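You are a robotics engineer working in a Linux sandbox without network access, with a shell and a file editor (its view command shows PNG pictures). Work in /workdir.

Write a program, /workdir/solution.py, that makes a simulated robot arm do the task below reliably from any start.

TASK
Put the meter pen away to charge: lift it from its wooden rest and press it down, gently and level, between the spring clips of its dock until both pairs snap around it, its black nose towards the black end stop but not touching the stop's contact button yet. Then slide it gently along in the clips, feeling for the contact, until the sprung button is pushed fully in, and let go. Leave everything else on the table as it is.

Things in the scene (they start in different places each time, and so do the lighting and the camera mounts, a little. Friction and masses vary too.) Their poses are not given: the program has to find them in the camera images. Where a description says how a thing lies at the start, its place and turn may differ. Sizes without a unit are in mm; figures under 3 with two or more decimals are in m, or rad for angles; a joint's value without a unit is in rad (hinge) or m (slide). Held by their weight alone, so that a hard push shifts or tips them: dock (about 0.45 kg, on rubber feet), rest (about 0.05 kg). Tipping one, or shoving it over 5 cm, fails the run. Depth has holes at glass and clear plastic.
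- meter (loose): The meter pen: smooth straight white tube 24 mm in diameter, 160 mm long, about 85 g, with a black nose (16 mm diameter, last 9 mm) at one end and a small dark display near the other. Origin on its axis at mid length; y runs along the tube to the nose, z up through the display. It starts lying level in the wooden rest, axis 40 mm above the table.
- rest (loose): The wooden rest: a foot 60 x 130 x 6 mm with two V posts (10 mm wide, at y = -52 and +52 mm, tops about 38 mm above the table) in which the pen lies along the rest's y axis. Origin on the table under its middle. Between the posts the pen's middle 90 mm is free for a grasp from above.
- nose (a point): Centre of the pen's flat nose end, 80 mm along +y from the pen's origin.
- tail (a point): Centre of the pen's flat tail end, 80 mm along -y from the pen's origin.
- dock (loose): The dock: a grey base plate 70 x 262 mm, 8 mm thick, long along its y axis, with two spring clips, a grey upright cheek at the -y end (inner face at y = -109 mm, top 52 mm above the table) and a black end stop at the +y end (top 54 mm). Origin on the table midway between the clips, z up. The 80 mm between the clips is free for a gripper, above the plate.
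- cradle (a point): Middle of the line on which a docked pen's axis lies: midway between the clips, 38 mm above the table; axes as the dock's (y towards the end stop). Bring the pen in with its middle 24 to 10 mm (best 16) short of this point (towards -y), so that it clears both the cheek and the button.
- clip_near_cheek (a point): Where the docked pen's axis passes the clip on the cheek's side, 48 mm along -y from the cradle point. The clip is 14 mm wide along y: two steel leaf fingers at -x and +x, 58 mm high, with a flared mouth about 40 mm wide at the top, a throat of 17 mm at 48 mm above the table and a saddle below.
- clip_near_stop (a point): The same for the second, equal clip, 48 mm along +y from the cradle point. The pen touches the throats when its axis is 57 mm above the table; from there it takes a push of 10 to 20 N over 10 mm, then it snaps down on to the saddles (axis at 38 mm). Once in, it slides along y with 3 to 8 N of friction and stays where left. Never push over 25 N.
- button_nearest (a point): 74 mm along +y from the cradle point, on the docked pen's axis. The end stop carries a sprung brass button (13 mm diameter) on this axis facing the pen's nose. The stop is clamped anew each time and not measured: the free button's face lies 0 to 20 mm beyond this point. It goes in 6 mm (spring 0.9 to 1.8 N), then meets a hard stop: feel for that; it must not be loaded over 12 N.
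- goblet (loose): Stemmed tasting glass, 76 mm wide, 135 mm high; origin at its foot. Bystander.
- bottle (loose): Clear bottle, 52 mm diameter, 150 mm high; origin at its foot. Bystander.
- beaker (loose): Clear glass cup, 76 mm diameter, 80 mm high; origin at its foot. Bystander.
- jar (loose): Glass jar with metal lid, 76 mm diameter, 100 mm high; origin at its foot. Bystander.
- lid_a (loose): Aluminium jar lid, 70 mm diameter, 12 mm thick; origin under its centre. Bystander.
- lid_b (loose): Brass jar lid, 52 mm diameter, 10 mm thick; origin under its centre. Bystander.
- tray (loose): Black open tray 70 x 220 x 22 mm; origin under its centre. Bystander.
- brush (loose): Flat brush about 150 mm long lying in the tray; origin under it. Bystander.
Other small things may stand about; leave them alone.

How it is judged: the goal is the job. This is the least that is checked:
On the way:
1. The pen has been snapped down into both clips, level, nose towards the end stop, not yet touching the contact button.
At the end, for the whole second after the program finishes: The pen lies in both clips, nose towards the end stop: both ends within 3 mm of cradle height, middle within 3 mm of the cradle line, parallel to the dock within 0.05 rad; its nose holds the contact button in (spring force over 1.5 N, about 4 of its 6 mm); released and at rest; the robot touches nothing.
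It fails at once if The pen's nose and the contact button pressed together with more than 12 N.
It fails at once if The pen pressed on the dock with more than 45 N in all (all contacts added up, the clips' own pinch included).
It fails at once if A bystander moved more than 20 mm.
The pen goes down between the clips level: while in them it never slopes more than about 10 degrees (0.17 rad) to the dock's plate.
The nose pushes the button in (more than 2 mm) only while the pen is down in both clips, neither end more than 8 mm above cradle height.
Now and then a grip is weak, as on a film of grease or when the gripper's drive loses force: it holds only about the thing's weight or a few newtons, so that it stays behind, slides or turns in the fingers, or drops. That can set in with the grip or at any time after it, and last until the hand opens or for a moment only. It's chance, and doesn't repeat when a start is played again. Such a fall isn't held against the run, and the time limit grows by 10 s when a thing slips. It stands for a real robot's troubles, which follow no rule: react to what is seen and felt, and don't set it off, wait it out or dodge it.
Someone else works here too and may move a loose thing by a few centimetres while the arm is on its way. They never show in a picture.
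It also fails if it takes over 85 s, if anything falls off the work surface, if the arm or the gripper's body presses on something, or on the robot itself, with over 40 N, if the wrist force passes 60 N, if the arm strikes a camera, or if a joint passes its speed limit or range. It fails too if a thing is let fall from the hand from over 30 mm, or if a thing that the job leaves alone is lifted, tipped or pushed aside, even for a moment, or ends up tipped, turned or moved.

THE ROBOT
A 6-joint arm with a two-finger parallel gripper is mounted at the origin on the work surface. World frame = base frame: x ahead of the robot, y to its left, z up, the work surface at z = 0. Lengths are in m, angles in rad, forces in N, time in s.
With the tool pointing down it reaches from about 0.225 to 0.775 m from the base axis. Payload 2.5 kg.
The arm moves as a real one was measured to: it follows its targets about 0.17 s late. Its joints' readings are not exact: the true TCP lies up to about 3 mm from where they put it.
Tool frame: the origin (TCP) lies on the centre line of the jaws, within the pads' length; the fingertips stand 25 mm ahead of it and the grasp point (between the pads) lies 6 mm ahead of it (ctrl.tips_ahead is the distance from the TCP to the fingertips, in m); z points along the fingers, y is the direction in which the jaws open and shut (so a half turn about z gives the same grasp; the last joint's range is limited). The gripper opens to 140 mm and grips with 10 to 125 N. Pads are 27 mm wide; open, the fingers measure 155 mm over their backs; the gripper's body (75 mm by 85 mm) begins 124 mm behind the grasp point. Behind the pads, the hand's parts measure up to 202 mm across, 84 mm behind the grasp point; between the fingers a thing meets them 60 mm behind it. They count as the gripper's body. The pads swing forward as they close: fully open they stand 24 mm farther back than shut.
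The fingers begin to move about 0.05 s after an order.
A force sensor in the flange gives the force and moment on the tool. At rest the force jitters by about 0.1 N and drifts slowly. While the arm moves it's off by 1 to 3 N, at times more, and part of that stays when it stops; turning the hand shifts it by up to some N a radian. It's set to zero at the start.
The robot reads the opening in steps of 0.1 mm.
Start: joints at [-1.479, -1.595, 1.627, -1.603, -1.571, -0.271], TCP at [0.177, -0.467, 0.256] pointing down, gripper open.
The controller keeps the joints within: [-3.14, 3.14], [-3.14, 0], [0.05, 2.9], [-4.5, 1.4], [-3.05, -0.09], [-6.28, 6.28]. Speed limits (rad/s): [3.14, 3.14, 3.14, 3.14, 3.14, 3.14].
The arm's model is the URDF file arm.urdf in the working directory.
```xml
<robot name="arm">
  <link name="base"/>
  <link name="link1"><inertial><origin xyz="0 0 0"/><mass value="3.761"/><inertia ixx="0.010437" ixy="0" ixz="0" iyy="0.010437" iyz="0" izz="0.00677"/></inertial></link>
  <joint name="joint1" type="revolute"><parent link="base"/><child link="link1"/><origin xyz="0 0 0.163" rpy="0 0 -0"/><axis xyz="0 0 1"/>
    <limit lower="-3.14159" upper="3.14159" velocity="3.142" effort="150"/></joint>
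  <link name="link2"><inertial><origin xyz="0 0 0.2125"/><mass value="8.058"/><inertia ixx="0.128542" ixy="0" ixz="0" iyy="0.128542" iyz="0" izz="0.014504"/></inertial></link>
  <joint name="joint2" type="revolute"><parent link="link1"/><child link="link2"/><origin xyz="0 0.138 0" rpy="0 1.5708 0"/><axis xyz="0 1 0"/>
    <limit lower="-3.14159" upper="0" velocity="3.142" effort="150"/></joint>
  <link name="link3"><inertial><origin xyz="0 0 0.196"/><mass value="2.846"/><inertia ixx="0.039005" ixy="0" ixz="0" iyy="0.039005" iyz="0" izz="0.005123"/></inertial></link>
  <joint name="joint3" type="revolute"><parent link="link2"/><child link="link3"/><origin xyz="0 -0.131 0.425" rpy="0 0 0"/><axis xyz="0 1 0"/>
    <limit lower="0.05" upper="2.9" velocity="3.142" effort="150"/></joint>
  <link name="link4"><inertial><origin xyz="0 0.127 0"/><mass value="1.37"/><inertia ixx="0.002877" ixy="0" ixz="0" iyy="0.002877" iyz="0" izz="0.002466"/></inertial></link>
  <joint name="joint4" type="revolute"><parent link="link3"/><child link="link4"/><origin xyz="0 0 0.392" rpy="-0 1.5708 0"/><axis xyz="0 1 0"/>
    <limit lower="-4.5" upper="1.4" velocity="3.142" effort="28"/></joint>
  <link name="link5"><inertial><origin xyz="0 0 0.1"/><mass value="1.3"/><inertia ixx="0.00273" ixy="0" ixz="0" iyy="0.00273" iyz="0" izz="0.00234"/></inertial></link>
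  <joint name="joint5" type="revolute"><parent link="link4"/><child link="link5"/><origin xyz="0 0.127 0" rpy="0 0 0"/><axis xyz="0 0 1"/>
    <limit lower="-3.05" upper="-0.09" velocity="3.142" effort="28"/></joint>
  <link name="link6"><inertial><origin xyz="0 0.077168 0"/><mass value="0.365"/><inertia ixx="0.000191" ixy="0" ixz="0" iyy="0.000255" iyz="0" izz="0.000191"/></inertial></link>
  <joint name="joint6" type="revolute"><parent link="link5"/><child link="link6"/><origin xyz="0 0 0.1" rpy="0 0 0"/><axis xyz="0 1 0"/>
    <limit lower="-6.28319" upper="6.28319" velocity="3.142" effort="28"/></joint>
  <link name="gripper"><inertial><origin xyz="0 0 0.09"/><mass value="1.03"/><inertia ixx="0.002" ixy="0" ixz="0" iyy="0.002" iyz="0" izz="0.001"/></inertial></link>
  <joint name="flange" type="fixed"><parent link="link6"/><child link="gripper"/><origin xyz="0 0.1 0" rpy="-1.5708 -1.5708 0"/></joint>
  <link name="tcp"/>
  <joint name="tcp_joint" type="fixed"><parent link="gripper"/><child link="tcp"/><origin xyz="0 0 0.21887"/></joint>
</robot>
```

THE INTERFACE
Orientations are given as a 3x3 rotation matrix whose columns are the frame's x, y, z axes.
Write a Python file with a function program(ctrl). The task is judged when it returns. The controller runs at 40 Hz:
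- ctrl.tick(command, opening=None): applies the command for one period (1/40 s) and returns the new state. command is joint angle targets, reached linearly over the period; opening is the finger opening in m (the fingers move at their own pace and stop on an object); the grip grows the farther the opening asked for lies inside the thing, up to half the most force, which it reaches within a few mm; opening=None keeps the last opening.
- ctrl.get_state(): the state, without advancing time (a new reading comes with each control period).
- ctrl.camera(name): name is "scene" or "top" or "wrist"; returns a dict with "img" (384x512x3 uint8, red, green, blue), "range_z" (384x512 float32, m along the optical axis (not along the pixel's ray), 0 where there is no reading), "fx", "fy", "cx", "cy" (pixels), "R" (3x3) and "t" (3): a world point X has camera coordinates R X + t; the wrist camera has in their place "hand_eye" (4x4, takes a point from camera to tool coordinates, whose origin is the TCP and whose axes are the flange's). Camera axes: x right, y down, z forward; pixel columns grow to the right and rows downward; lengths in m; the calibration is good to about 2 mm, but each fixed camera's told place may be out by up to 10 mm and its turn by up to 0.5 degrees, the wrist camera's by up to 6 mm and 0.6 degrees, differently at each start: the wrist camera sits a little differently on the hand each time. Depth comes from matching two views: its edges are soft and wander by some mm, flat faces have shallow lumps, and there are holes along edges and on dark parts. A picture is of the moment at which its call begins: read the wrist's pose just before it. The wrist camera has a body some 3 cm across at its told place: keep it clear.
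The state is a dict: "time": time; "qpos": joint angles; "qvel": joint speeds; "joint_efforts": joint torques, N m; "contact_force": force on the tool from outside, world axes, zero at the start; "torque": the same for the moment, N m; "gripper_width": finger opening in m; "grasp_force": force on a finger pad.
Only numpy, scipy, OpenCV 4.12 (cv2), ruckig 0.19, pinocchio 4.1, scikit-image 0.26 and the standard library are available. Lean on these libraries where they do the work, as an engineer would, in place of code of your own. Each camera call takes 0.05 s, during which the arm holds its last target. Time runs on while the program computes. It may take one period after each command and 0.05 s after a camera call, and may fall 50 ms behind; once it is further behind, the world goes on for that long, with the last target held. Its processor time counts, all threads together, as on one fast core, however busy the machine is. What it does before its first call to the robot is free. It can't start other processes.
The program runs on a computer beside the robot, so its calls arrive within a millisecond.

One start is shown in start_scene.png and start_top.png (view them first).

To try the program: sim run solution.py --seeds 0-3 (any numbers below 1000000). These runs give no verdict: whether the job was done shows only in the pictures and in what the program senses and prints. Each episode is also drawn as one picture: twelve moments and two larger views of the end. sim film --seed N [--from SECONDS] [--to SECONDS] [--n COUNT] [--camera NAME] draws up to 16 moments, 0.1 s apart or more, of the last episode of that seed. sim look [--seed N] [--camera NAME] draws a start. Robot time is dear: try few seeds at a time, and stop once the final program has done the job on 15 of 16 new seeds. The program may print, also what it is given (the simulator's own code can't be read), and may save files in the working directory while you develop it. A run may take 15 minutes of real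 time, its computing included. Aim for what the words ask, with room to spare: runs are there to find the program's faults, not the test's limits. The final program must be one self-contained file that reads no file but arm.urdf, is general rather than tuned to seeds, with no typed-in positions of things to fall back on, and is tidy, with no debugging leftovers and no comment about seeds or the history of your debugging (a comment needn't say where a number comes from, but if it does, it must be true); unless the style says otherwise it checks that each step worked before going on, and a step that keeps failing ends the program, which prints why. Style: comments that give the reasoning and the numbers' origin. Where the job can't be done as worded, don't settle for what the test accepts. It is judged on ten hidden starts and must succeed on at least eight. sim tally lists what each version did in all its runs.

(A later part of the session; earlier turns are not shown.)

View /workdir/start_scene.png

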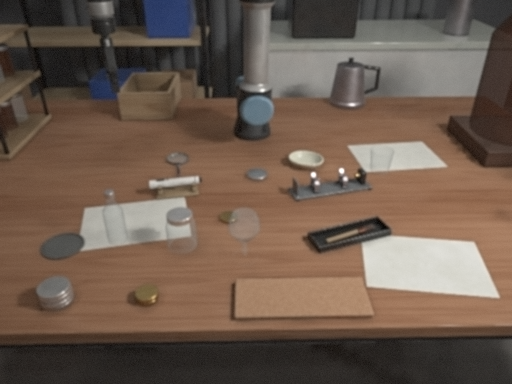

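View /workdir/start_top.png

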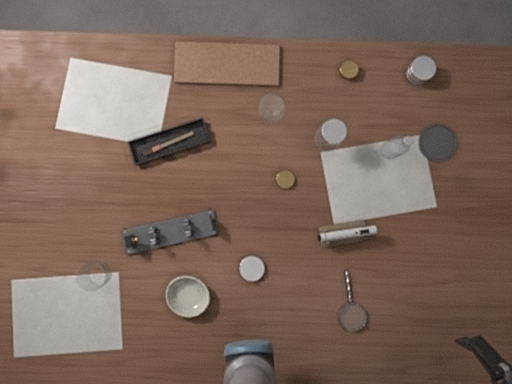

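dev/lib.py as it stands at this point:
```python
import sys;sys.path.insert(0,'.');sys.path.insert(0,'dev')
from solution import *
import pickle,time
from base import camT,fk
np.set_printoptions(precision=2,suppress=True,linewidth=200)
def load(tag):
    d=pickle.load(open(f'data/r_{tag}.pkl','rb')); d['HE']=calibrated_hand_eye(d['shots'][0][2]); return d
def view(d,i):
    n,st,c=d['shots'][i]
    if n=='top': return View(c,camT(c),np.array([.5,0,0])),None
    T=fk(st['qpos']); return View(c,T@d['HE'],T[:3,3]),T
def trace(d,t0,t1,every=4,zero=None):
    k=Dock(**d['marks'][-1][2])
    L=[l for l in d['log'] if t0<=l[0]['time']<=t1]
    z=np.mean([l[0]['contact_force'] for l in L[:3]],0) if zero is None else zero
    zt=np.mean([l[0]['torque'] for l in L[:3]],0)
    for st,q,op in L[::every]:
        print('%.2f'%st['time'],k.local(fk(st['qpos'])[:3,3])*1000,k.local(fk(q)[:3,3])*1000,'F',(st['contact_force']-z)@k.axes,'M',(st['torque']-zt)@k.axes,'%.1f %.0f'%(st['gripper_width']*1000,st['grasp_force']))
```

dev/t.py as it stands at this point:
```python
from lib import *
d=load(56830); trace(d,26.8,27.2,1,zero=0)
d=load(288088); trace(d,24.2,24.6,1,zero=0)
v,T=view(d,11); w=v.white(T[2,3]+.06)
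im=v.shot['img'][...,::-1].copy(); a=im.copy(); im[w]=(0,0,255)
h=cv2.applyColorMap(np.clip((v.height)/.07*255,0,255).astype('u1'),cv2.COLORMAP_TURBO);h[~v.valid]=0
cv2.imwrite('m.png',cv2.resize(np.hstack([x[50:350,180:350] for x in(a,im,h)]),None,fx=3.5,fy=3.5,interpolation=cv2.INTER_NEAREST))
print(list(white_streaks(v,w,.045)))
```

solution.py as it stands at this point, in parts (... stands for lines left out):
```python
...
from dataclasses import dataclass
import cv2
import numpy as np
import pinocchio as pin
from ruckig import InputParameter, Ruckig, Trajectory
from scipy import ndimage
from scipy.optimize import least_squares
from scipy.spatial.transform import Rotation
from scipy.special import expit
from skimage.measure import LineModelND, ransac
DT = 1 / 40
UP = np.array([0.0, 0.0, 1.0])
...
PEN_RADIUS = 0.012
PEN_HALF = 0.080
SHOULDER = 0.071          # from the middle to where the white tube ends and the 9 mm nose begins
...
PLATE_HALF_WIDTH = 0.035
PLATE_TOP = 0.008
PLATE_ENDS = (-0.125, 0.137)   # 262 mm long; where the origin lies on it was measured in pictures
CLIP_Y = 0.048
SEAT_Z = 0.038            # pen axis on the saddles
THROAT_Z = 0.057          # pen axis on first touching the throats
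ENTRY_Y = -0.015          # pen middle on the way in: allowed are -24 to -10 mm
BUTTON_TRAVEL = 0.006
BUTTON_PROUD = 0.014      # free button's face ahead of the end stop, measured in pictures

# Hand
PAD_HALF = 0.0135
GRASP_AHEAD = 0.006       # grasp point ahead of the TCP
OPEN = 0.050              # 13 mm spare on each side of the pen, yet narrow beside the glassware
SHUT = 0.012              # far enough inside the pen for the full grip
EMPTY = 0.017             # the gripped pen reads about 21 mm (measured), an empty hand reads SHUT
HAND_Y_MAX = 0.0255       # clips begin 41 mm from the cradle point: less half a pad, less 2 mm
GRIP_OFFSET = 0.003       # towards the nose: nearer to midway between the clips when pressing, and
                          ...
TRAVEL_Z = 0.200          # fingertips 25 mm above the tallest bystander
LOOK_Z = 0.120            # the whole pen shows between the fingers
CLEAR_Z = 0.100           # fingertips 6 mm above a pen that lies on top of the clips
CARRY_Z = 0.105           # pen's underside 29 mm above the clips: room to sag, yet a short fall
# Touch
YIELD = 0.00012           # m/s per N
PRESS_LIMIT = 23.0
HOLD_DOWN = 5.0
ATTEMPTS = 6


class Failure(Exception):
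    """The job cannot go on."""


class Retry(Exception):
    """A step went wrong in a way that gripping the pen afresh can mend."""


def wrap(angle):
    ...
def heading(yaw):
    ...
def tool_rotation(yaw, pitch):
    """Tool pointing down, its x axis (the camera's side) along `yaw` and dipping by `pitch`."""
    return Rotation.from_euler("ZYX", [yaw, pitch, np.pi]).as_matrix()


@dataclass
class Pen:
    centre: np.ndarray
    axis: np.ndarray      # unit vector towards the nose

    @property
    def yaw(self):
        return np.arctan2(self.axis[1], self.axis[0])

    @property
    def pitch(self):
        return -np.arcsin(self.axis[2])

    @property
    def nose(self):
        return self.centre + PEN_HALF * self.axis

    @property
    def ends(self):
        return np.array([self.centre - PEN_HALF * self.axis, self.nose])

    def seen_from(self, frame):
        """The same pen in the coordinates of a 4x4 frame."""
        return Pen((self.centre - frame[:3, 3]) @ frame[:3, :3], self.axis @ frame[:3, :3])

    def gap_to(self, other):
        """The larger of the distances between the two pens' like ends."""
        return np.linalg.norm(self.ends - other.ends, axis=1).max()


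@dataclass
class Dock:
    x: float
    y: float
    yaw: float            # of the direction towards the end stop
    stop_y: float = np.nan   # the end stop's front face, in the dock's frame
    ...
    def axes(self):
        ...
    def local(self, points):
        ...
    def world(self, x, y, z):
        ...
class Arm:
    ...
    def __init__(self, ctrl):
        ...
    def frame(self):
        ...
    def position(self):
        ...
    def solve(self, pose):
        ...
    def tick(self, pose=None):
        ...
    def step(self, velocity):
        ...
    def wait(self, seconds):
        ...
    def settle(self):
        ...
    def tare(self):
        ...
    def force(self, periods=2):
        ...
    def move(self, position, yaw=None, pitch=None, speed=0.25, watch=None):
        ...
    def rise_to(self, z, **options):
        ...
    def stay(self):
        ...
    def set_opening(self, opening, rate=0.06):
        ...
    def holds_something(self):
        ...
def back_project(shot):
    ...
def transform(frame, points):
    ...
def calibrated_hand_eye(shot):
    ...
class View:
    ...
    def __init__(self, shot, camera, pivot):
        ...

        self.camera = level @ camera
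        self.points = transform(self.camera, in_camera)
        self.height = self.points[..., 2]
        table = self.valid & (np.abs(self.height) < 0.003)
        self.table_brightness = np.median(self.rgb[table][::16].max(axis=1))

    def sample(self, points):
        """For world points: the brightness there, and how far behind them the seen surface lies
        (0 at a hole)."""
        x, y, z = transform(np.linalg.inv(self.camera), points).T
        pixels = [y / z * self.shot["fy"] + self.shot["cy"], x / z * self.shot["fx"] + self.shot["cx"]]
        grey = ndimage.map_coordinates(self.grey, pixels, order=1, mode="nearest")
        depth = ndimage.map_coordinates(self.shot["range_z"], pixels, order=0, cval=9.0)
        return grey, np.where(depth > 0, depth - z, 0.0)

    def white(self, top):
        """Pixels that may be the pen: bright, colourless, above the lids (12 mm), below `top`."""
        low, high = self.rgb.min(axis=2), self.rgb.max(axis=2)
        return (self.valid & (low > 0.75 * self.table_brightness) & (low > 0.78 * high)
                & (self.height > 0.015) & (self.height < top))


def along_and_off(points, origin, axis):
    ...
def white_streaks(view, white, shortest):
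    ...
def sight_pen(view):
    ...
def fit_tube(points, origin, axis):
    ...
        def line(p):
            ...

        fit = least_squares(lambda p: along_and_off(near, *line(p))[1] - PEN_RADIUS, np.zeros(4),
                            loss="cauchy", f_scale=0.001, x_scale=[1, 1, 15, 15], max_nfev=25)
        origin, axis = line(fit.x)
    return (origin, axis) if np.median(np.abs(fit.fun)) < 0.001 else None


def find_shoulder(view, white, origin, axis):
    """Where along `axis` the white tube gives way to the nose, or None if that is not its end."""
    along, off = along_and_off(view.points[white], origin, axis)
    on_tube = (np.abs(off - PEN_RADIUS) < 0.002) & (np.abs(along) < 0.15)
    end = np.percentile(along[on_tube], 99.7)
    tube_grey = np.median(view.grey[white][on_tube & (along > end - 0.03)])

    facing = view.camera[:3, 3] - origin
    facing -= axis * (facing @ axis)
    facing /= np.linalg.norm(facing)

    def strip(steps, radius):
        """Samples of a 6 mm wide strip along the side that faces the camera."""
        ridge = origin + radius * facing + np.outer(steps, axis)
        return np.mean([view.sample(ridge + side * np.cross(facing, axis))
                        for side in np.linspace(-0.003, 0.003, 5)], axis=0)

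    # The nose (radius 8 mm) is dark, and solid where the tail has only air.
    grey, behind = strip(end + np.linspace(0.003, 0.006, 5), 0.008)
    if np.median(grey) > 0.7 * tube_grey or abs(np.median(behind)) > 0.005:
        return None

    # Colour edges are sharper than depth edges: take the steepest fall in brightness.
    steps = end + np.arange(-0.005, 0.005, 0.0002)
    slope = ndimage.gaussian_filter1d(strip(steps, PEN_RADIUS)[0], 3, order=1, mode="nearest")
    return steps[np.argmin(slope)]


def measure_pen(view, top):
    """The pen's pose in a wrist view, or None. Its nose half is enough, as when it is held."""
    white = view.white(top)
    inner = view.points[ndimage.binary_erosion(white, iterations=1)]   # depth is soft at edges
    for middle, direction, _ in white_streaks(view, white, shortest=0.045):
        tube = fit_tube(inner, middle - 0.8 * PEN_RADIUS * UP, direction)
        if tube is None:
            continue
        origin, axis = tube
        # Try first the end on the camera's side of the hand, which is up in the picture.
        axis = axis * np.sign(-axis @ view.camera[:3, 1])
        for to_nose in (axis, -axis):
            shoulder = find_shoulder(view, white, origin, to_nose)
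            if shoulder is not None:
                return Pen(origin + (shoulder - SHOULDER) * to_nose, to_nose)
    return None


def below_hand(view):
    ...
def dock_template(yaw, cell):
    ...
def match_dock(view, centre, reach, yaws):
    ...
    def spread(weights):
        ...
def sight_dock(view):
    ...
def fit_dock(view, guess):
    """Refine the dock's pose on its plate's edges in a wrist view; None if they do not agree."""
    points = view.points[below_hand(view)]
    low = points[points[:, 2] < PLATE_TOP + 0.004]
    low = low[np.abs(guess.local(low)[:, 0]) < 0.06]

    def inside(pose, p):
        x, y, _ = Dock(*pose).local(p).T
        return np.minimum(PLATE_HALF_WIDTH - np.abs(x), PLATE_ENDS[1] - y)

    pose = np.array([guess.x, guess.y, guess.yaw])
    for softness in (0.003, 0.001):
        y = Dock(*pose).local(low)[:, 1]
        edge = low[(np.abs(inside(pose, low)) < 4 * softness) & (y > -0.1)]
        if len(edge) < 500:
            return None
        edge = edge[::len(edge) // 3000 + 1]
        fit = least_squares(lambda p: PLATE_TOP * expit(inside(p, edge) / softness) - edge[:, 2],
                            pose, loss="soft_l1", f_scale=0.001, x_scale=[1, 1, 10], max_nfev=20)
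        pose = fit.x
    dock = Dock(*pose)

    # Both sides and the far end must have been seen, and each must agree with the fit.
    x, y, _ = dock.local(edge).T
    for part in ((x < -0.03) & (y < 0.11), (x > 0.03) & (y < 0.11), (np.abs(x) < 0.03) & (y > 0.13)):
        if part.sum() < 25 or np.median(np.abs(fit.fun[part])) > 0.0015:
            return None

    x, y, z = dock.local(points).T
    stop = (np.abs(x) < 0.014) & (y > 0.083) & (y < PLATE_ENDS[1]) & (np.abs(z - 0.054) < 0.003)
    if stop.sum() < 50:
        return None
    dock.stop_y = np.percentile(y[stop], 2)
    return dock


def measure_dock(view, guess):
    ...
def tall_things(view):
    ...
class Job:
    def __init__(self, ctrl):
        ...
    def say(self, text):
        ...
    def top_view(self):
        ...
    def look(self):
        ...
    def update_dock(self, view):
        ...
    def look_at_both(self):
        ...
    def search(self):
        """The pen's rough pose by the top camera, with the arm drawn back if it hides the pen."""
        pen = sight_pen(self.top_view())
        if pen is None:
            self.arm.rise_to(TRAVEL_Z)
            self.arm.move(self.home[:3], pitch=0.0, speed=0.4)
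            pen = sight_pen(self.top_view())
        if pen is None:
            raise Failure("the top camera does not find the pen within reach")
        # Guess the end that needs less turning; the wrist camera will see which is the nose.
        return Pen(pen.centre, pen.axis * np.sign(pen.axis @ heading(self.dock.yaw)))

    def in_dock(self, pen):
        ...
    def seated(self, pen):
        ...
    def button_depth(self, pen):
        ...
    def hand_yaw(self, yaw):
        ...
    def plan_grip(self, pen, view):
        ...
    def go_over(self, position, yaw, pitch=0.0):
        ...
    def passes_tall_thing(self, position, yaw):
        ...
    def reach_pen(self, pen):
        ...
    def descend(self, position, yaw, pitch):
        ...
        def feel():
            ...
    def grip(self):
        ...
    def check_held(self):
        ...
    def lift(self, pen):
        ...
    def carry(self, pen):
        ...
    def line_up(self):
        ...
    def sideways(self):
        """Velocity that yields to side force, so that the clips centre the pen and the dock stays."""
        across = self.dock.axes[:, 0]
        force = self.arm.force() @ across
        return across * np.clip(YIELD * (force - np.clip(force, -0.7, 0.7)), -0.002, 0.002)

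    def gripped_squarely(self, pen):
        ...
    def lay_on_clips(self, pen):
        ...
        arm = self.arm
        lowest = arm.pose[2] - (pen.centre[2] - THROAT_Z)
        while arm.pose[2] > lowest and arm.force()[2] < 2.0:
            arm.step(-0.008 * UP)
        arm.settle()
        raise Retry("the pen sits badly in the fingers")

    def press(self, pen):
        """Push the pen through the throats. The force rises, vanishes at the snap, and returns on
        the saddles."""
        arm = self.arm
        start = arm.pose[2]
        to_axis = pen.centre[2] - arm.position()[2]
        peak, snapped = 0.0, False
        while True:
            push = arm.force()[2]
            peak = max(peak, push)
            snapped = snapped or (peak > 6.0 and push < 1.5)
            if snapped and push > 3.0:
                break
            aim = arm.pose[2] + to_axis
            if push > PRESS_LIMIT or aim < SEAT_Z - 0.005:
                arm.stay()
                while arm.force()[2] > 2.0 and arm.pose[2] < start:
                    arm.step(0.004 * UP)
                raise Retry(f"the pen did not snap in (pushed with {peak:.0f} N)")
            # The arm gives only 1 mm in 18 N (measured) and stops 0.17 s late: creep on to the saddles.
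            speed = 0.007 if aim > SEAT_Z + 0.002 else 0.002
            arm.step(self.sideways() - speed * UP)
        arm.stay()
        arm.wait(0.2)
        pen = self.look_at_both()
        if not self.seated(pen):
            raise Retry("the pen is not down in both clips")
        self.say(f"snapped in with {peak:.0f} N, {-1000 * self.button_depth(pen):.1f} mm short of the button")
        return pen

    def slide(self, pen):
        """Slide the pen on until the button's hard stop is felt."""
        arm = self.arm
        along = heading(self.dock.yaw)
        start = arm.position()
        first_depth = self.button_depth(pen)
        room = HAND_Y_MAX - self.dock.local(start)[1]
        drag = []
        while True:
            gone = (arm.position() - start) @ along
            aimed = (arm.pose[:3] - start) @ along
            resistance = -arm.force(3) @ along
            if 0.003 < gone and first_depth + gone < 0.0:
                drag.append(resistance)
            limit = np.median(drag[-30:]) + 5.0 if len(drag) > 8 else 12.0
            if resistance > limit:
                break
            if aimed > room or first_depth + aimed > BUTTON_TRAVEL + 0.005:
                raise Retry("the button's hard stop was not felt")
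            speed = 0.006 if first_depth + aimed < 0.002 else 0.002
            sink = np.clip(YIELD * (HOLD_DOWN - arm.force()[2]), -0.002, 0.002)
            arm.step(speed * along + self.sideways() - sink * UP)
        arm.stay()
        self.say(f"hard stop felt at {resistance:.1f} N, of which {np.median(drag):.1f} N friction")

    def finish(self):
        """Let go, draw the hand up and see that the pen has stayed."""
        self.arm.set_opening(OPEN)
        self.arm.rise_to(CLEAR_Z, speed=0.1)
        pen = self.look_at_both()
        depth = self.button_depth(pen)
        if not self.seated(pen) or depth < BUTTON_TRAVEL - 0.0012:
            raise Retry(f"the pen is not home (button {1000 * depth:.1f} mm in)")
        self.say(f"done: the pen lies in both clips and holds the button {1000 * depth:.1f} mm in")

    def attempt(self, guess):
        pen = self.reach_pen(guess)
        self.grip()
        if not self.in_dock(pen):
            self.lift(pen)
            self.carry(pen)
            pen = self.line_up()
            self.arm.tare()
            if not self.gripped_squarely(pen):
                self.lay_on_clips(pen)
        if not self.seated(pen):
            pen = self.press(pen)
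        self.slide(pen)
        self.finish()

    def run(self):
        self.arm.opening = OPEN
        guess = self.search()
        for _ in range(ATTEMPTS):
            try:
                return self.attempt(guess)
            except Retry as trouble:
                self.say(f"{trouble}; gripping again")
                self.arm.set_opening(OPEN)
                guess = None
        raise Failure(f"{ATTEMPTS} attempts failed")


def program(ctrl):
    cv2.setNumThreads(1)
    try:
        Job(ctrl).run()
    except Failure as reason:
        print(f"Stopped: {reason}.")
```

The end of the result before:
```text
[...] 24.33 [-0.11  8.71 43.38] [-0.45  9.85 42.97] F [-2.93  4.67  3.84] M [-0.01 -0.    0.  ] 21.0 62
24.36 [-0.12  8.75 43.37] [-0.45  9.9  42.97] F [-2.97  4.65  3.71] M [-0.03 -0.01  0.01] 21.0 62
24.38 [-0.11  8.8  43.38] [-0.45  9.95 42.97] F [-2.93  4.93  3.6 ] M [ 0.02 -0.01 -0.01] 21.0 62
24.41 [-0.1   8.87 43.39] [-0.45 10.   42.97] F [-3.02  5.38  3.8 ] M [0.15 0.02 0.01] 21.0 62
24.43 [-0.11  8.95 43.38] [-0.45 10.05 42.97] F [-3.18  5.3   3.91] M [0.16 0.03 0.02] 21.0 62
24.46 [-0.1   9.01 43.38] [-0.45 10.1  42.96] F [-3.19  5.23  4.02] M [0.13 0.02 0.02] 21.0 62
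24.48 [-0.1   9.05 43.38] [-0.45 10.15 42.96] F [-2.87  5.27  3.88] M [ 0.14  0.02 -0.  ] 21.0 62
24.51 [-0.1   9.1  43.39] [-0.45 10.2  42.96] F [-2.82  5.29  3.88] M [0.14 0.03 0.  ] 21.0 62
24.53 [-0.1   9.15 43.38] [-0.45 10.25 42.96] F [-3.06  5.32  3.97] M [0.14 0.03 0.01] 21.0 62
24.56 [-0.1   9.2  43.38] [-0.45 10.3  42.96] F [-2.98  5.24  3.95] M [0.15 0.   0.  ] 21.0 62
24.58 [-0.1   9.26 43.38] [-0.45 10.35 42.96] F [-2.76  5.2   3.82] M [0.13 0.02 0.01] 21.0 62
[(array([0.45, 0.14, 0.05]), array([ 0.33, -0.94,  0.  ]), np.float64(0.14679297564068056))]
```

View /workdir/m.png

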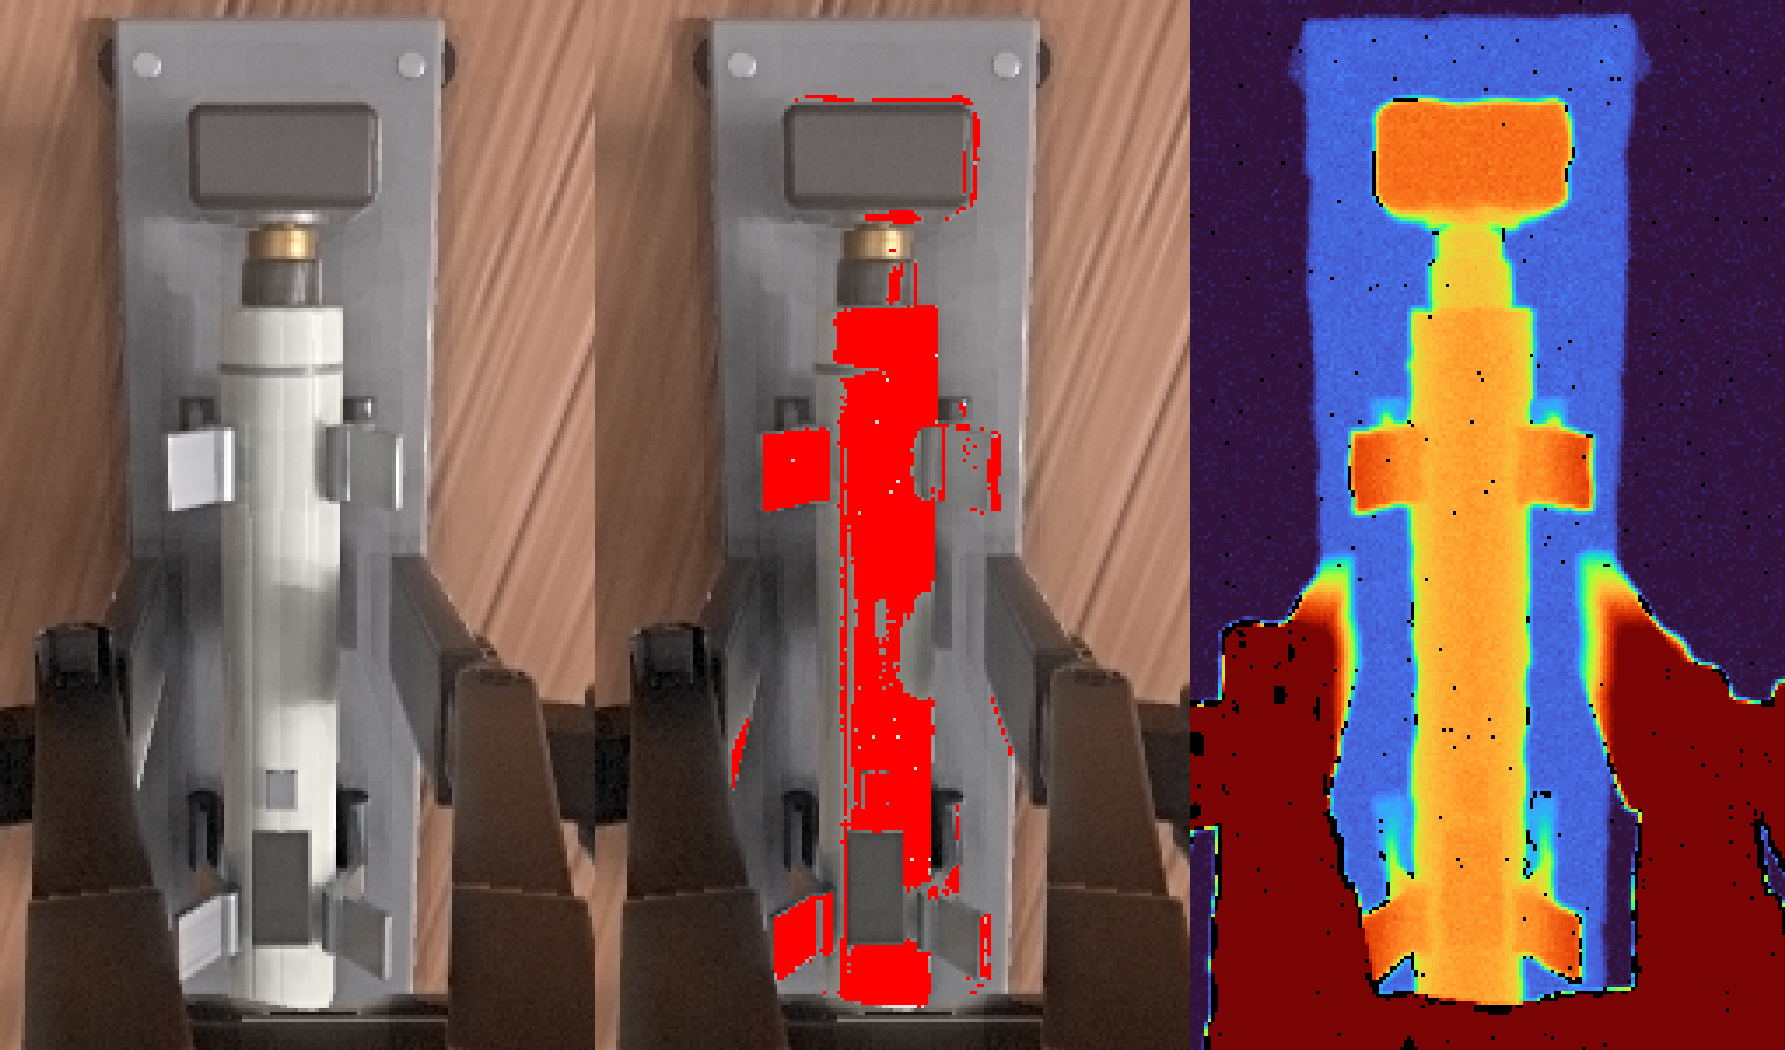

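```bash
cd /workdir; cat > dev/ed.py <<'E'
class Ed:
    def __init__(s): s.s=open('/workdir/solution.py').read()
    def between(s,a,b,new):
        i=s.s.index(a); j=s.s.index(b,i); s.s=s.s[:i]+new+s.s[j:]
    def rep(s,a,b):
        assert s.s.count(a)==1,(a,s.s.count(a)); s.s=s.s.replace(a,b)
    def save(s): open('/workdir/solution.py','w').write(s.s)
E
cat > dev/e.py <<'E'
from ed import Ed
e=Ed()
e.rep('''        (0 at a hole)."""''','''        (nan where there is no depth)."""''')
e.rep('pixels, order=0, cval=9.0)','pixels, order=0)')
e.rep('depth - z, 0.0)','depth - z, np.nan)')
e.between("def find_shoulder","def measure_pen",'''def find_shoulder(view, origin, axis):
    """How far along `axis` the white tube gives way to the nose; None if that is not the nose's end."""
    facing = view.camera[:3, 3] - origin
    facing -= axis * (facing @ axis)
    facing /= np.linalg.norm(facing)

    def strip(steps, radius):
        """Brightness and depth (5 x steps) of a 6 mm wide strip on the side facing the camera."""
        ridge = origin + radius * facing + np.outer(steps, axis)
        samples = [view.sample(ridge + side * np.cross(facing, axis))
                   for side in np.linspace(-0.003, 0.003, 5)]
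        return np.swapaxes(samples, 0, 1)

    # Follow the tube until its surface falls away for good: the nose's is 4 mm lower.
    steps = np.arange(0.0, 0.13, 0.0005)
    behind = strip(steps, PEN_RADIUS)[1]
    fallen = ndimage.binary_opening(np.mean(~(behind < 0.0025), axis=0) > 0.5, np.ones(6))
    for end in steps[1:][fallen[1:] & ~fallen[:-1]]:
        # The nose (radius 8 mm) is dark, and solid where the tail has only air.
        grey, behind = strip(end + np.linspace(0.002, 0.006, 5), 0.008)
        tube_grey = np.median(strip(end - np.linspace(0.003, 0.008, 5), PEN_RADIUS)[0])
        if np.median(grey) < 0.75 * tube_grey and np.mean(np.abs(behind) < 0.0025) > 0.4:
            # Colour edges are sharper than depth edges: take the steepest fall in brightness.
            fine = end + np.arange(-0.005, 0.005, 0.0002)
            profile = strip(fine, PEN_RADIUS)[0].mean(axis=0)
            return fine[np.argmin(ndimage.gaussian_filter1d(profile, 3, order=1, mode="nearest"))]
    return None


''')
e.rep("find_shoulder(view, white, origin, to_nose)","find_shoulder(view, origin, to_nose)")
e.rep('''            if pen is None:
                arm.rise_to(LOOK_Z)
                pen = self.search()
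''','''            if pen is None and arm.pose[2] < LOOK_Z - 0.001:
                arm.rise_to(LOOK_Z, speed=0.1)
                continue
            if pen is None:
                pen = self.search()
''')
e.between("# Touch\n","\n\nclass Failure",'''# Touch. The gains are speeds per N of force error. With the arm's measured stiffness (18 N/mm
# upright, about 6 N/mm sideways) they close the error in 0.5 s, well behind its 0.17 s lag.
UPRIGHT_GAIN = 0.00012
SIDEWAYS_GAIN = 0.00035
PRESS_LIMIT = 23.0        # the snap takes up to 20 N; 25 N must never be passed
# Left to its own weight the dock would slide along with the pen. Pressing down through the pen
# holds it: each newton adds about 0.5 N to the feet's grip but only 0.3 N to the pen's drag
# (both measured). The second figure is for a dock that has slid in spite of the first.
HOLD_DOWN = (12.0, 17.0)

ATTEMPTS = 6
''')
e.rep("np.clip(YIELD * (force - np.clip(force, -0.7, 0.7)), -0.002, 0.002)","np.clip(SIDEWAYS_GAIN * (force - np.clip(force, -0.5, 0.5)), -0.002, 0.002)")
e.between("    def press(self","    def run(self",'''    def press(self, pen):
        """Push the pen through the throats. The force rises, vanishes at the snap, and returns on
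        the saddles."""
        arm = self.arm
        start = arm.pose[2]
        to_axis = pen.centre[2] - arm.position()[2]
        peak, snapped = 0.0, False
        while True:
            push, aim = arm.force()[2], arm.pose[2] + to_axis
            peak = max(peak, push)
            snapped = snapped or (peak > 5.0 and push < 1.5)
            if (snapped and push > 3.0) or push > PRESS_LIMIT or aim < SEAT_Z - 0.004:
                break
            # At 7 mm/s the arm's lag would add 20 N on the saddles, so creep the last 2 mm.
            arm.step(self.sideways() - (0.007 if aim > SEAT_Z + 0.002 else 0.002) * UP)
        arm.stay()
        arm.wait(0.2)
        try:
            pen = self.look_at_both()
            if not self.seated(pen):
                raise Retry(f"the pen did not snap in (pushed with {peak:.0f} N)")
        except Retry:
            # Half-spread clips would throw the pen out if it were simply let go.
            while arm.force()[2] > 2.0 and arm.pose[2] < start:
                arm.step(0.005 * UP)
            raise
        self.say(f"snapped in with {peak:.0f} N, {-1000 * self.button_depth(pen):.0f} mm short of the button")
        return pen

    def push_along(self, pen, hold_down):
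        """Slide the pen towards the stop until it resists, or must have arrived. True if it resisted."""
        arm = self.arm
        along = heading(self.dock.yaw)
        start, first_depth = arm.position(), self.button_depth(pen)
        room = HAND_Y_MAX - self.dock.local(start)[1]

        def step(speed):
            if arm.position()[2] < start[2] - 0.0025:   # the saddles do not give, so the grip did
                raise Retry("the fingers slipped down the pen")
            sink = np.clip(UPRIGHT_GAIN * (hold_down - arm.force()[2]), -0.002, 0.002)
            arm.step(speed * along + self.sideways() - sink * UP)

        for _ in range(round(3.0 / DT)):
            if arm.force(4)[2] > 0.9 * hold_down:
                break
            step(0.0)

        places, drags = [], []
        while True:
            gone, drag = (arm.position() - start) @ along, -arm.force(3) @ along
            depth = first_depth + gone
            # Compare with the drag 0.5 to 2 mm earlier, which friction and the spring's slow rise
            # hardly change. The first touch of the button adds 0.9 N at once, so only past it does
            # a small rise mean the hard stop. Before there is a history, stay under its 12 N.
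            earlier = [d for p, d in zip(places, drags) if p > 0.001 and 0.0005 < gone - p < 0.002]
            limit = np.median(earlier) + (1.3 if depth > 0.0035 else 3.5) if len(earlier) > 3 else 10.5
            places.append(gone)
            drags.append(drag)
            if drag > limit or depth > BUTTON_TRAVEL + 0.0015 or gone > room:
                break
            # 2 mm/s at the hard stop overshoots by 2 N in the arm's lag; slow down 5 mm before it.
            step(0.006 if first_depth + (arm.pose[:3] - start) @ along < 0.001 else 0.002)
        arm.tick([*(arm.pose[:3] - 0.0003 * along), *arm.pose[3:]])   # take back the lag's overshoot
        arm.wait(0.2)
        return drag > limit

    def slide(self, pen):
        """Push the button fully in. The camera confirms it, as a sliding dock or grip can feel alike."""
        hold_down = HOLD_DOWN[0]
        for _ in range(3):
            dock, held = self.dock, pen.seen_from(self.arm.frame())
            felt = self.push_along(pen, hold_down)
            pen = self.look_at_both()
            depth = self.button_depth(pen)
            dock_moved = np.hypot(self.dock.x - dock.x, self.dock.y - dock.y)
            self.say(f"hard stop {'felt' if felt else 'not felt'}, button seen {1000 * depth:.1f} mm in, "
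                     f"dock moved {1000 * dock_moved:.1f} mm")
            if depth > BUTTON_TRAVEL - 0.001:
                return
            if pen.seen_from(self.arm.frame()).gap_to(held) > 0.0025:
                raise Retry("the fingers slipped along the pen")
            if dock_moved > 0.0015:
                if hold_down == HOLD_DOWN[1]:
                    raise Failure("the dock slides away before the button is in")
                hold_down = HOLD_DOWN[1]
        raise Retry("the button does not go in")

    def finish(self):
        """Let go, draw the hand up and see that the pen has stayed."""
        self.arm.set_opening(OPEN)
        self.arm.rise_to(CLEAR_Z, speed=0.1)
        pen = self.look_at_both()
        depth = self.button_depth(pen)
        if not self.seated(pen) or depth < BUTTON_TRAVEL - 0.0014:
            raise Retry(f"the pen is not home (button {1000 * depth:.1f} mm in)")
        self.say(f"done: the pen lies in both clips and holds the button {1000 * depth:.1f} mm in")

    def attempt(self, guess):
        """Grip the pen wherever it is and do what remains to be done."""
        pen = self.reach_pen(guess)
        self.grip()
        caught = pen.ends[:, 2].min() < THROAT_Z - 0.010   # lifting it would lift the dock too
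        placed = abs(self.dock.local(pen.centre)[1] - ENTRY_Y) < 0.004
        if not (self.in_dock(pen) and (caught or placed)):
            self.lift(pen)
            self.carry(pen)
            pen = self.line_up()
            self.arm.tare()
            if not self.gripped_squarely(pen):
                self.lay_on_clips(pen)
        if not self.seated(pen):
            pen = self.press(pen)
        self.slide(pen)
        self.finish()

''')
e.save()
E
python3 dev/e.py; cat > dev/t.py <<'E'
from lib import *
for tag in (56830,288088):
    d=load(tag)
    k=Dock(**d['marks'][-1][2])
    for i,(n,st,c) in enumerate(d['shots']):
        v,T=view(d,i)
        if T is not None:
            p=measure_pen(v,T[2,3]+.06); kk=measure_dock(v,k) if st['time']>11 else None
            print(i,n,'%.2f'%st['time'],p and p.seen_from(T).ends.ravel()*1000,p and kk and (kk.local(p.nose)[1]-kk.stop_y+.014)*1000)
E
python3 dev/t.py
```

```text
0 wrist 0.00 None None
3 wrist 3.89 [-77.73  -3.85  81.21  82.26  -4.54  80.85] None
4 wrist 4.87 [-82.88   0.14  60.77  77.12   0.38  61.02] None
5 wrist 6.99 [-83.07   0.08   5.92  76.93   0.08   6.08] None
6 wrist 9.12 [-83.08  -0.19   6.26  76.92  -0.45   6.51] None
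7 wrist 12.02 [-83.32  -0.23   6.98  76.68  -0.35   7.69] -19.462428716017847
8 wrist 13.04 [-83.31  -0.48   6.84  76.69  -0.36   7.61] -25.410541852213726
9 wrist 14.21 [-83.21  -0.64   6.84  76.79  -0.13   7.39] -25.337378809158746
10 wrist 19.61 [-83.22  -0.37   6.42  76.78  -0.29   7.49] -25.201186788283273
11 wrist 29.41 [-83.92   0.22   6.13  76.08   0.12   7.22] 5.6672528091737275
12 wrist 29.48 [-83.79   0.19   6.44  76.2    0.19   7.04] 5.7794680691156
13 wrist 30.51 [-83.08  -0.34   5.96  76.92   0.07   6.17] 5.912694161621464
14 wrist 33.03 [-83.25  -0.68   6.06  76.75  -0.13   6.48] 5.684669821274747
0 wrist 0.00 None None
3 wrist 3.16 [-82.75   2.14  80.56  77.25   3.2   80.62] None
4 wrist 4.11 [-83.46  -0.13  60.44  76.53   0.14  60.57] None
5 wrist 6.21 [-82.94   0.11   6.41  77.06  -0.36   5.99] None
6 wrist 8.33 [-82.91  -0.17   6.57  77.09  -0.28   6.45] None
7 wrist 11.86 [-83.22   0.08   5.6   76.78  -0.41   5.46] -1.0802458044753394
8 wrist 12.96 [-83.15   0.06   5.6   76.85  -0.39   5.55] -14.294559314453709
9 wrist 14.06 [-83.32  -0.11   5.39  76.68  -0.35   5.68] -15.233980792798292
10 wrist 19.11 [-83.2    0.02   5.35  76.8   -0.35   5.72] -15.363360779910295
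11 wrist 27.33 [-83.86  -0.3    4.87  76.14   0.01   5.26] 4.884752497718346
14 wrist 33.08 None None
```

```bash
cd /workdir; cat > dev/t.py <<'E'
from lib import *
for tag in (56830,288088):
    d=load(tag)
    k=Dock(**d['marks'][-1][2])
    for i,(n,st,c) in enumerate(d['shots']):
        v,T=view(d,i)
        if T is not None and st['time']>11:
            p=measure_pen(v,T[2,3]+.06); kk=measure_dock(v,k) 
            if kk is None or p is None: continue
            v.grey=(v.rgb[...,0]-v.rgb[...,2])/(v.rgb[...,0]+v.rgb[...,2]+20)
            ys=kk.stop_y+np.arange(-.018,.004,.0002)
            pr=np.mean([v.sample(np.array([kk.world(x,y,.042) for y in ys]))[0] for x in np.linspace(-.003,.003,5)],0)
            g=ndimage.gaussian_filter1d(pr,3,order=1,mode='nearest')
            e=ys[60+np.argmin(g[60:])]; f=ys[np.argmax(g)]
            print(i,'%.2f stop %.2f edge %.2f face %.2f len %.2f nose->edge %.2f'%(st['time'],kk.stop_y*1e3,e*1e3,f*1e3,(e-f)*1e3,(e-kk.local(p.nose)[1])*1e3),(pr[::5]*100).astype(int))
E
python3 dev/t.py
```

```text
7 12.02 stop 104.52 edge 103.12 face 88.92 len 14.20 nose->edge 32.06 [ 1  3  9 19 20 21 24 26 24 25 32 30 28 27 25 21 17 11  7  6  8  8]
8 13.04 stop 104.18 edge 101.58 face 88.78 len 12.80 nose->edge 36.81 [ 1  3 10 17 25 21 24 26 25 24 33 35 30 28 27 24 17 16 16  8  8  8]
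9 14.21 stop 104.04 edge 102.44 face 88.64 len 13.80 nose->edge 37.74 [ 1  3 11 21 26 22 26 27 27 26 38 31 29 27 27 22 17 11  7  6  7  8]
10 19.61 stop 103.36 edge 101.36 face 88.36 len 13.00 nose->edge 37.20 [ 0  2  7 15 29 22 25 27 27 24 32 34 30 27 28 25 18 10  7  6  7 11]
11 29.41 stop 104.76 edge 102.56 face 95.76 len 6.80 nose->edge 6.13 [ 1  2  2  2  1  1  1  2  5 12 19 26 29 30 26 34 16 10  8 10  6  2]
12 29.48 stop 104.68 edge 102.48 face 95.68 len 6.80 nose->edge 6.02 [ 1  2  2  1  1  1  1  2  5 12 19 26 29 30 26 33 16  9  8  9  6  2]
13 30.51 stop 104.34 edge 101.94 face 95.34 len 6.60 nose->edge 5.69 [ 1  2  2  2  1  1  1  1  4 10 17 24 29 30 27 30 13  8  4  4  4  2]
14 33.03 stop 104.74 edge 102.54 face 96.14 len 6.40 nose->edge 6.12 [ 1  2  2  2  1  1  1  2  4 10 17 24 28 30 27 35 17 11  6  6  4  1]
7 11.86 stop 94.35 edge 92.15 face 80.55 len 11.60 nose->edge 12.88 [ 2  2  3  4  8 16 15 18 25 24 22 22 23 21 19 15 10  6  5  6  5  3]
8 12.96 stop 93.87 edge 92.67 face 78.87 len 13.80 nose->edge 27.09 [ 0  0  2  8 15 17 20 23 24 27 25 24 23 23 22 20 15 10  5  4  5  5]
9 14.06 stop 93.76 edge 92.36 face 78.76 len 13.60 nose->edge 27.83 [ 0  0  3  9 17 18 22 24 24 26 24 23 23 23 22 19 15  8  4  3  4  4]
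10 19.11 stop 94.17 edge 92.57 face 78.97 len 13.60 nose->edge 27.76 [ 0  1  4 13 19 21 23 25 24 26 25 24 24 24 23 18 14  6  3  4  6  5]
11 27.33 stop 94.54 edge 91.94 face 84.54 len 7.40 nose->edge 6.52 [ 3  4  3  3  3  3  3  5 10 19 18 20 23 22 21 18  7  2  3  5  4  3]
```

```bash
cd /workdir; cat > dev/e.py <<'E'
from ed import Ed
e=Ed()
e.rep("BUTTON_PROUD = 0.014      # free button's face ahead of the end stop, measured in pictures","BUTTON_PROUD = 0.0122     # length of the free button's brass, measured in pictures")
e.rep("# the end stop's front face, in the dock's frame","# where the button enters the end stop, in the dock's frame")
e.between("    def sample(self","    def white(",'''    def sample(self, points, image):
        """For world points: the image's value there, and how far behind them the seen surface lies
        (nan where there is no depth)."""
        x, y, z = transform(np.linalg.inv(self.camera), points).T
        pixels = [y / z * self.shot["fy"] + self.shot["cy"], x / z * self.shot["fx"] + self.shot["cx"]]
        value = ndimage.map_coordinates(image, pixels, order=1, mode="nearest")
        depth = ndimage.map_coordinates(self.shot["range_z"], pixels, order=0)
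        return value, np.where(depth > 0, depth - z, np.nan)

''')
e.rep("view.sample(ridge + side * np.cross(facing, axis))","view.sample(ridge + side * np.cross(facing, axis), view.grey)")
e.rep('''            profile = strip(fine, PEN_RADIUS)[0].mean(axis=0)
            return fine[np.argmin(ndimage.gaussian_filter1d(profile, 3, order=1, mode="nearest"))]
''','''            return steepest_fall(fine, strip(fine, PEN_RADIUS)[0].mean(axis=0))
''')
e.rep("            # Colour edges are sharper than depth edges: take the steepest fall in brightness.\n","")
e.rep("def find_shoulder",'''def steepest_fall(steps, profile):
    """Place of an edge in the colour picture, whose edges do not wander as the depth's do."""
    return steps[np.argmin(ndimage.gaussian_filter1d(profile, 3, order=1, mode="nearest"))]


def find_shoulder''')
e.rep('''    dock.stop_y = np.percentile(y[stop], 2)
''','''    # The button's brass ends at a collar 2 mm before the stop's front; its stem's top is 42 mm high.
    steps = np.percentile(y[stop], 2) + np.arange(-0.005, 0.001, 0.0002)
    red, blue = view.rgb[..., 0], view.rgb[..., 2]
    yellow = (red - blue) / (red + blue + 20)
    lines = [np.array([dock.world(side, step, 0.042) for step in steps]) for side in (-0.002, 0.0, 0.002)]
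    dock.stop_y = steepest_fall(steps, np.mean([view.sample(line, yellow)[0] for line in lines], axis=0))
''')
e.save()
E
python3 dev/e.py; (cat solution.py dev/wrap.py; echo "LIMIT=50") > dev/run.py;  sim run dev/run.py --seeds 1-4
```

```text
seed 1: ran (31.67 s, 0.35 s of it while the program computed)
  peaks (forces smoothed over 0.04 s; joint_speed as a share of its limit): {'wrist_N': 14.93, 'joint_speed': 0.36}
  printed:
     19.2 s  snapped in with 16 N, 15 mm short of the button
     27.1 s  hard stop felt, button seen 5.8 mm in, dock moved 0.4 mm
     29.2 s  done: the pen lies in both clips and holds the button 5.8 mm in
      [1 s later] button 5.8 ends [[-0.4, -74.4, 38.0], [-0.4, 85.6, 37.8]] stop 91.9
      marks search@0.0 reach_pen@0.0 descend@4.1 grip@6.2 lift@7.3 carry@8.3 line_up@11.8 press@14.4 slide@19.2 finish@27.1
      tag 288088
seed 2: ran (33.58 s, 0.28 s of it while the program computed)
  peaks (forces smoothed over 0.04 s; joint_speed as a share of its limit): {'wrist_N': 15.07, 'joint_speed': 0.38}; upsets: ['dock was moved 19 mm at 11.2 s']
  printed:
     19.7 s  snapped in with 15 N, 20 mm short of the button
     29.0 s  hard stop felt, button seen 6.5 mm in, dock moved 0.2 mm
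     31.2 s  done: the pen lies in both clips and holds the button 5.6 mm in
      [1 s later] button 6.2 ends [[-0.2, -68.0, 37.9], [-0.2, 92.0, 37.8]] stop 98.0
      marks search@0.0 reach_pen@0.0 descend@3.8 grip@5.9 lift@7.0 carry@8.0 line_up@12.3 press@14.9 slide@19.7 finish@29.0
      tag 66635
seed 3: ran (31.87 s, 0.19 s of it while the program computed)
  peaks (forces smoothed over 0.04 s; joint_speed as a share of its limit): {'wrist_N': 14.12, 'joint_speed': 0.35}; upsets: ['dock was moved 25 mm at 10.8 s']
  printed:
     19.7 s  snapped in with 15 N, 10 mm short of the button
     27.3 s  hard stop felt, button seen 6.2 mm in, dock moved 0.1 mm
     29.4 s  done: the pen lies in both clips and holds the button 6.0 mm in
      [1 s later] button 6.0 ends [[-0.6, -78.5, 38.0], [-0.1, 81.5, 37.9]] stop 87.7
      marks search@0.0 reach_pen@0.0 descend@4.9 grip@7.0 lift@8.1 carry@9.1 line_up@12.3 press@14.9 slide@19.7 finish@27.3
      tag 102714
seed 4: ran (41.35 s, 1.3 s of it while the program computed)
  peaks (forces smoothed over 0.04 s; joint_speed as a share of its limit): {'wrist_N': 24.75, 'joint_speed': 0.48}
  printed:
     19.9 s  the wrist camera does not show both the pen and the dock; gripping again
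     26.8 s  the pen did not snap in (pushed with 23 N); gripping again
    Stopped: the pen cannot be lined up with the clips.
      [1 s later] button -43.0 ends [[-0.5, -95.6, 65.4], [-0.7, 64.4, 65.2]] stop 119.5
      marks search@0.0 reach_pen@0.0 descend@10.0 grip@12.1 lift@13.2 carry@14.2 line_up@19.7 reach_pen@20.8 descend@21.9 grip@23.7 press@24.8 reach_pen@27.5 descend@27.6 grip@28.6 lift@29.7 carry@30.7 line_up@32.5
      tag 183694
seed 1 drawn, picture: /workdir/pics/film_14_1.png
seed 2 drawn, picture: /workdir/pics/film_14_2.png
seed 3 drawn, picture: /workdir/pics/film_14_3.png
seed 4 drawn, picture: /workdir/pics/film_14_4.png
4 run
```

View /workdir/pics/film_14_4.png

```bash
cd /workdir; cat > dev/t.py <<'E'
from lib import *
d=load(183694); print([(m[0],np.array(list(m[2].values()))*1000) for m in d['marks']])
v,_=view(d,1); k=sight_dock(v); print(k,match_dock(v, [0.4, 0.0], 0.55, np.radians(np.arange(0, 180, 5))))
x, y, z = k.local(v.points[v.valid]).T
upright = (np.abs(x) < 0.02) & (z > 0.028) & (z < 0.064)
for side in (1,-1):
    m=upright & (np.abs(y - side * 0.11) < 0.025); print(m.sum(),np.percentile(v.grey[v.valid][m],[10,25,50,75]),np.percentile(z[m],[50,90])*1000)
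cv2.imwrite('m.png',cv2.resize(v.shot['img'][130:260,90:260,::-1],None,fx=6,fy=6))
for tag in (56830,288088,66635,102714):
    d=load(tag);v,_=view(d,1); k=sight_dock(v)
    x, y, z = k.local(v.points[v.valid]).T
    upright = (np.abs(x) < 0.02) & (z > 0.028) & (z < 0.064)
    for side in (1,-1):
        m=upright & (np.abs(y - side * 0.11) < 0.025); print(tag,m.sum(),np.percentile(v.grey[v.valid][m],[10,25,50,75]),np.percentile(z[m],[50,90])*1000)
E
python3 dev/t.py
```

View /workdir/m.png

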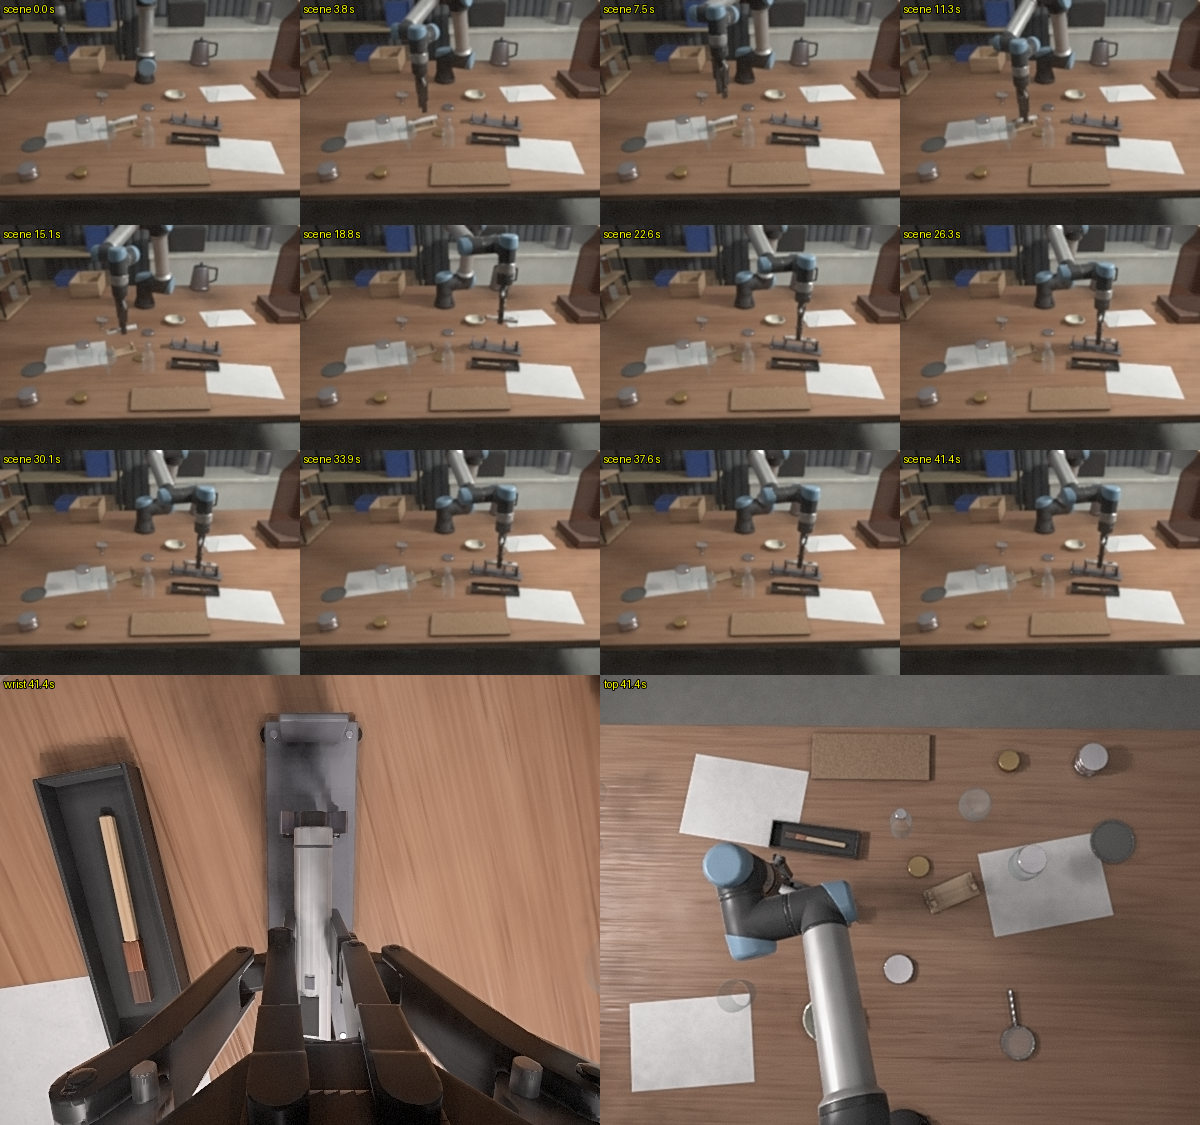

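```text
[('search', array([  574. ,   264. , -1832.6,     nan])), ('reach_pen', array([  574. ,   264. , -1832.6,     nan])), ('descend', array([  574. ,   264. , -1832.6,     nan])), ('grip', array([  574. ,   264. , -1832.6,     nan])), ('lift', array([  574. ,   264. , -1832.6,     nan])), ('carry', array([  574. ,   264. , -1832.6,     nan])), ('line_up', array([  574. ,   264. , -1832.6,     nan])), ('reach_pen', array([  574. ,   264. , -1832.6,     nan])), ('descend', array([  574. ,   264. , -1832.6,     nan])), ('grip', array([  574. ,   264. , -1832.6,     nan])), ('press', array([  574. ,   264. , -1832.6,     nan])), ('reach_pen', array([  576.74,   268.52, -1846.81,   120.03])), ('descend', array([  576.4 ,   268.6 , -1842.03,   120.11])), ('grip', array([  576.4 ,   268.6 , -1842.03,   120.11])), ('lift', array([  576.4 ,   268.6 , -1842.03,   120.11])), ('carry', array([  576.4 ,   268.6 , -1842.03,   120.11])), ('line_up', array([  576.4 ,   268.6 , -1842.03,   120.11]))]
Dock(x=np.float64(0.5740000000000001), y=np.float64(0.264), yaw=np.float64(-1.832595714594046), stop_y=nan) (np.float32(0.7338282), Dock(x=np.float64(0.5740000000000001), y=np.float64(0.264), yaw=np.float64(1.3089969389957472), stop_y=nan))
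43 [44.47 49.   67.   97.33] [38.59 44.44]
111 [36.   45.17 67.67 77.17] [45.07 55.12]
56830 125 [43.33 51.67 61.33 73.  ] [45.82 52.75]
56830 28 [ 85.33  99.92 105.17 106.33] [32.35 37.79]
288088 110 [52.33 56.83 62.17 70.33] [45.99 54.73]
288088 38 [88.47 91.17 96.17 98.67] [34.25 38.54]
66635 117 [43.87 54.33 73.67 83.33] [43.94 52.61]
66635 43 [ 65.67  76.67  96.   117.17] [35.56 42.91]
102714 101 [41.   54.33 60.67 69.33] [49.41 54.66]
102714 36 [ 97.5  115.17 128.   130.75] [34.64 40.21]
```

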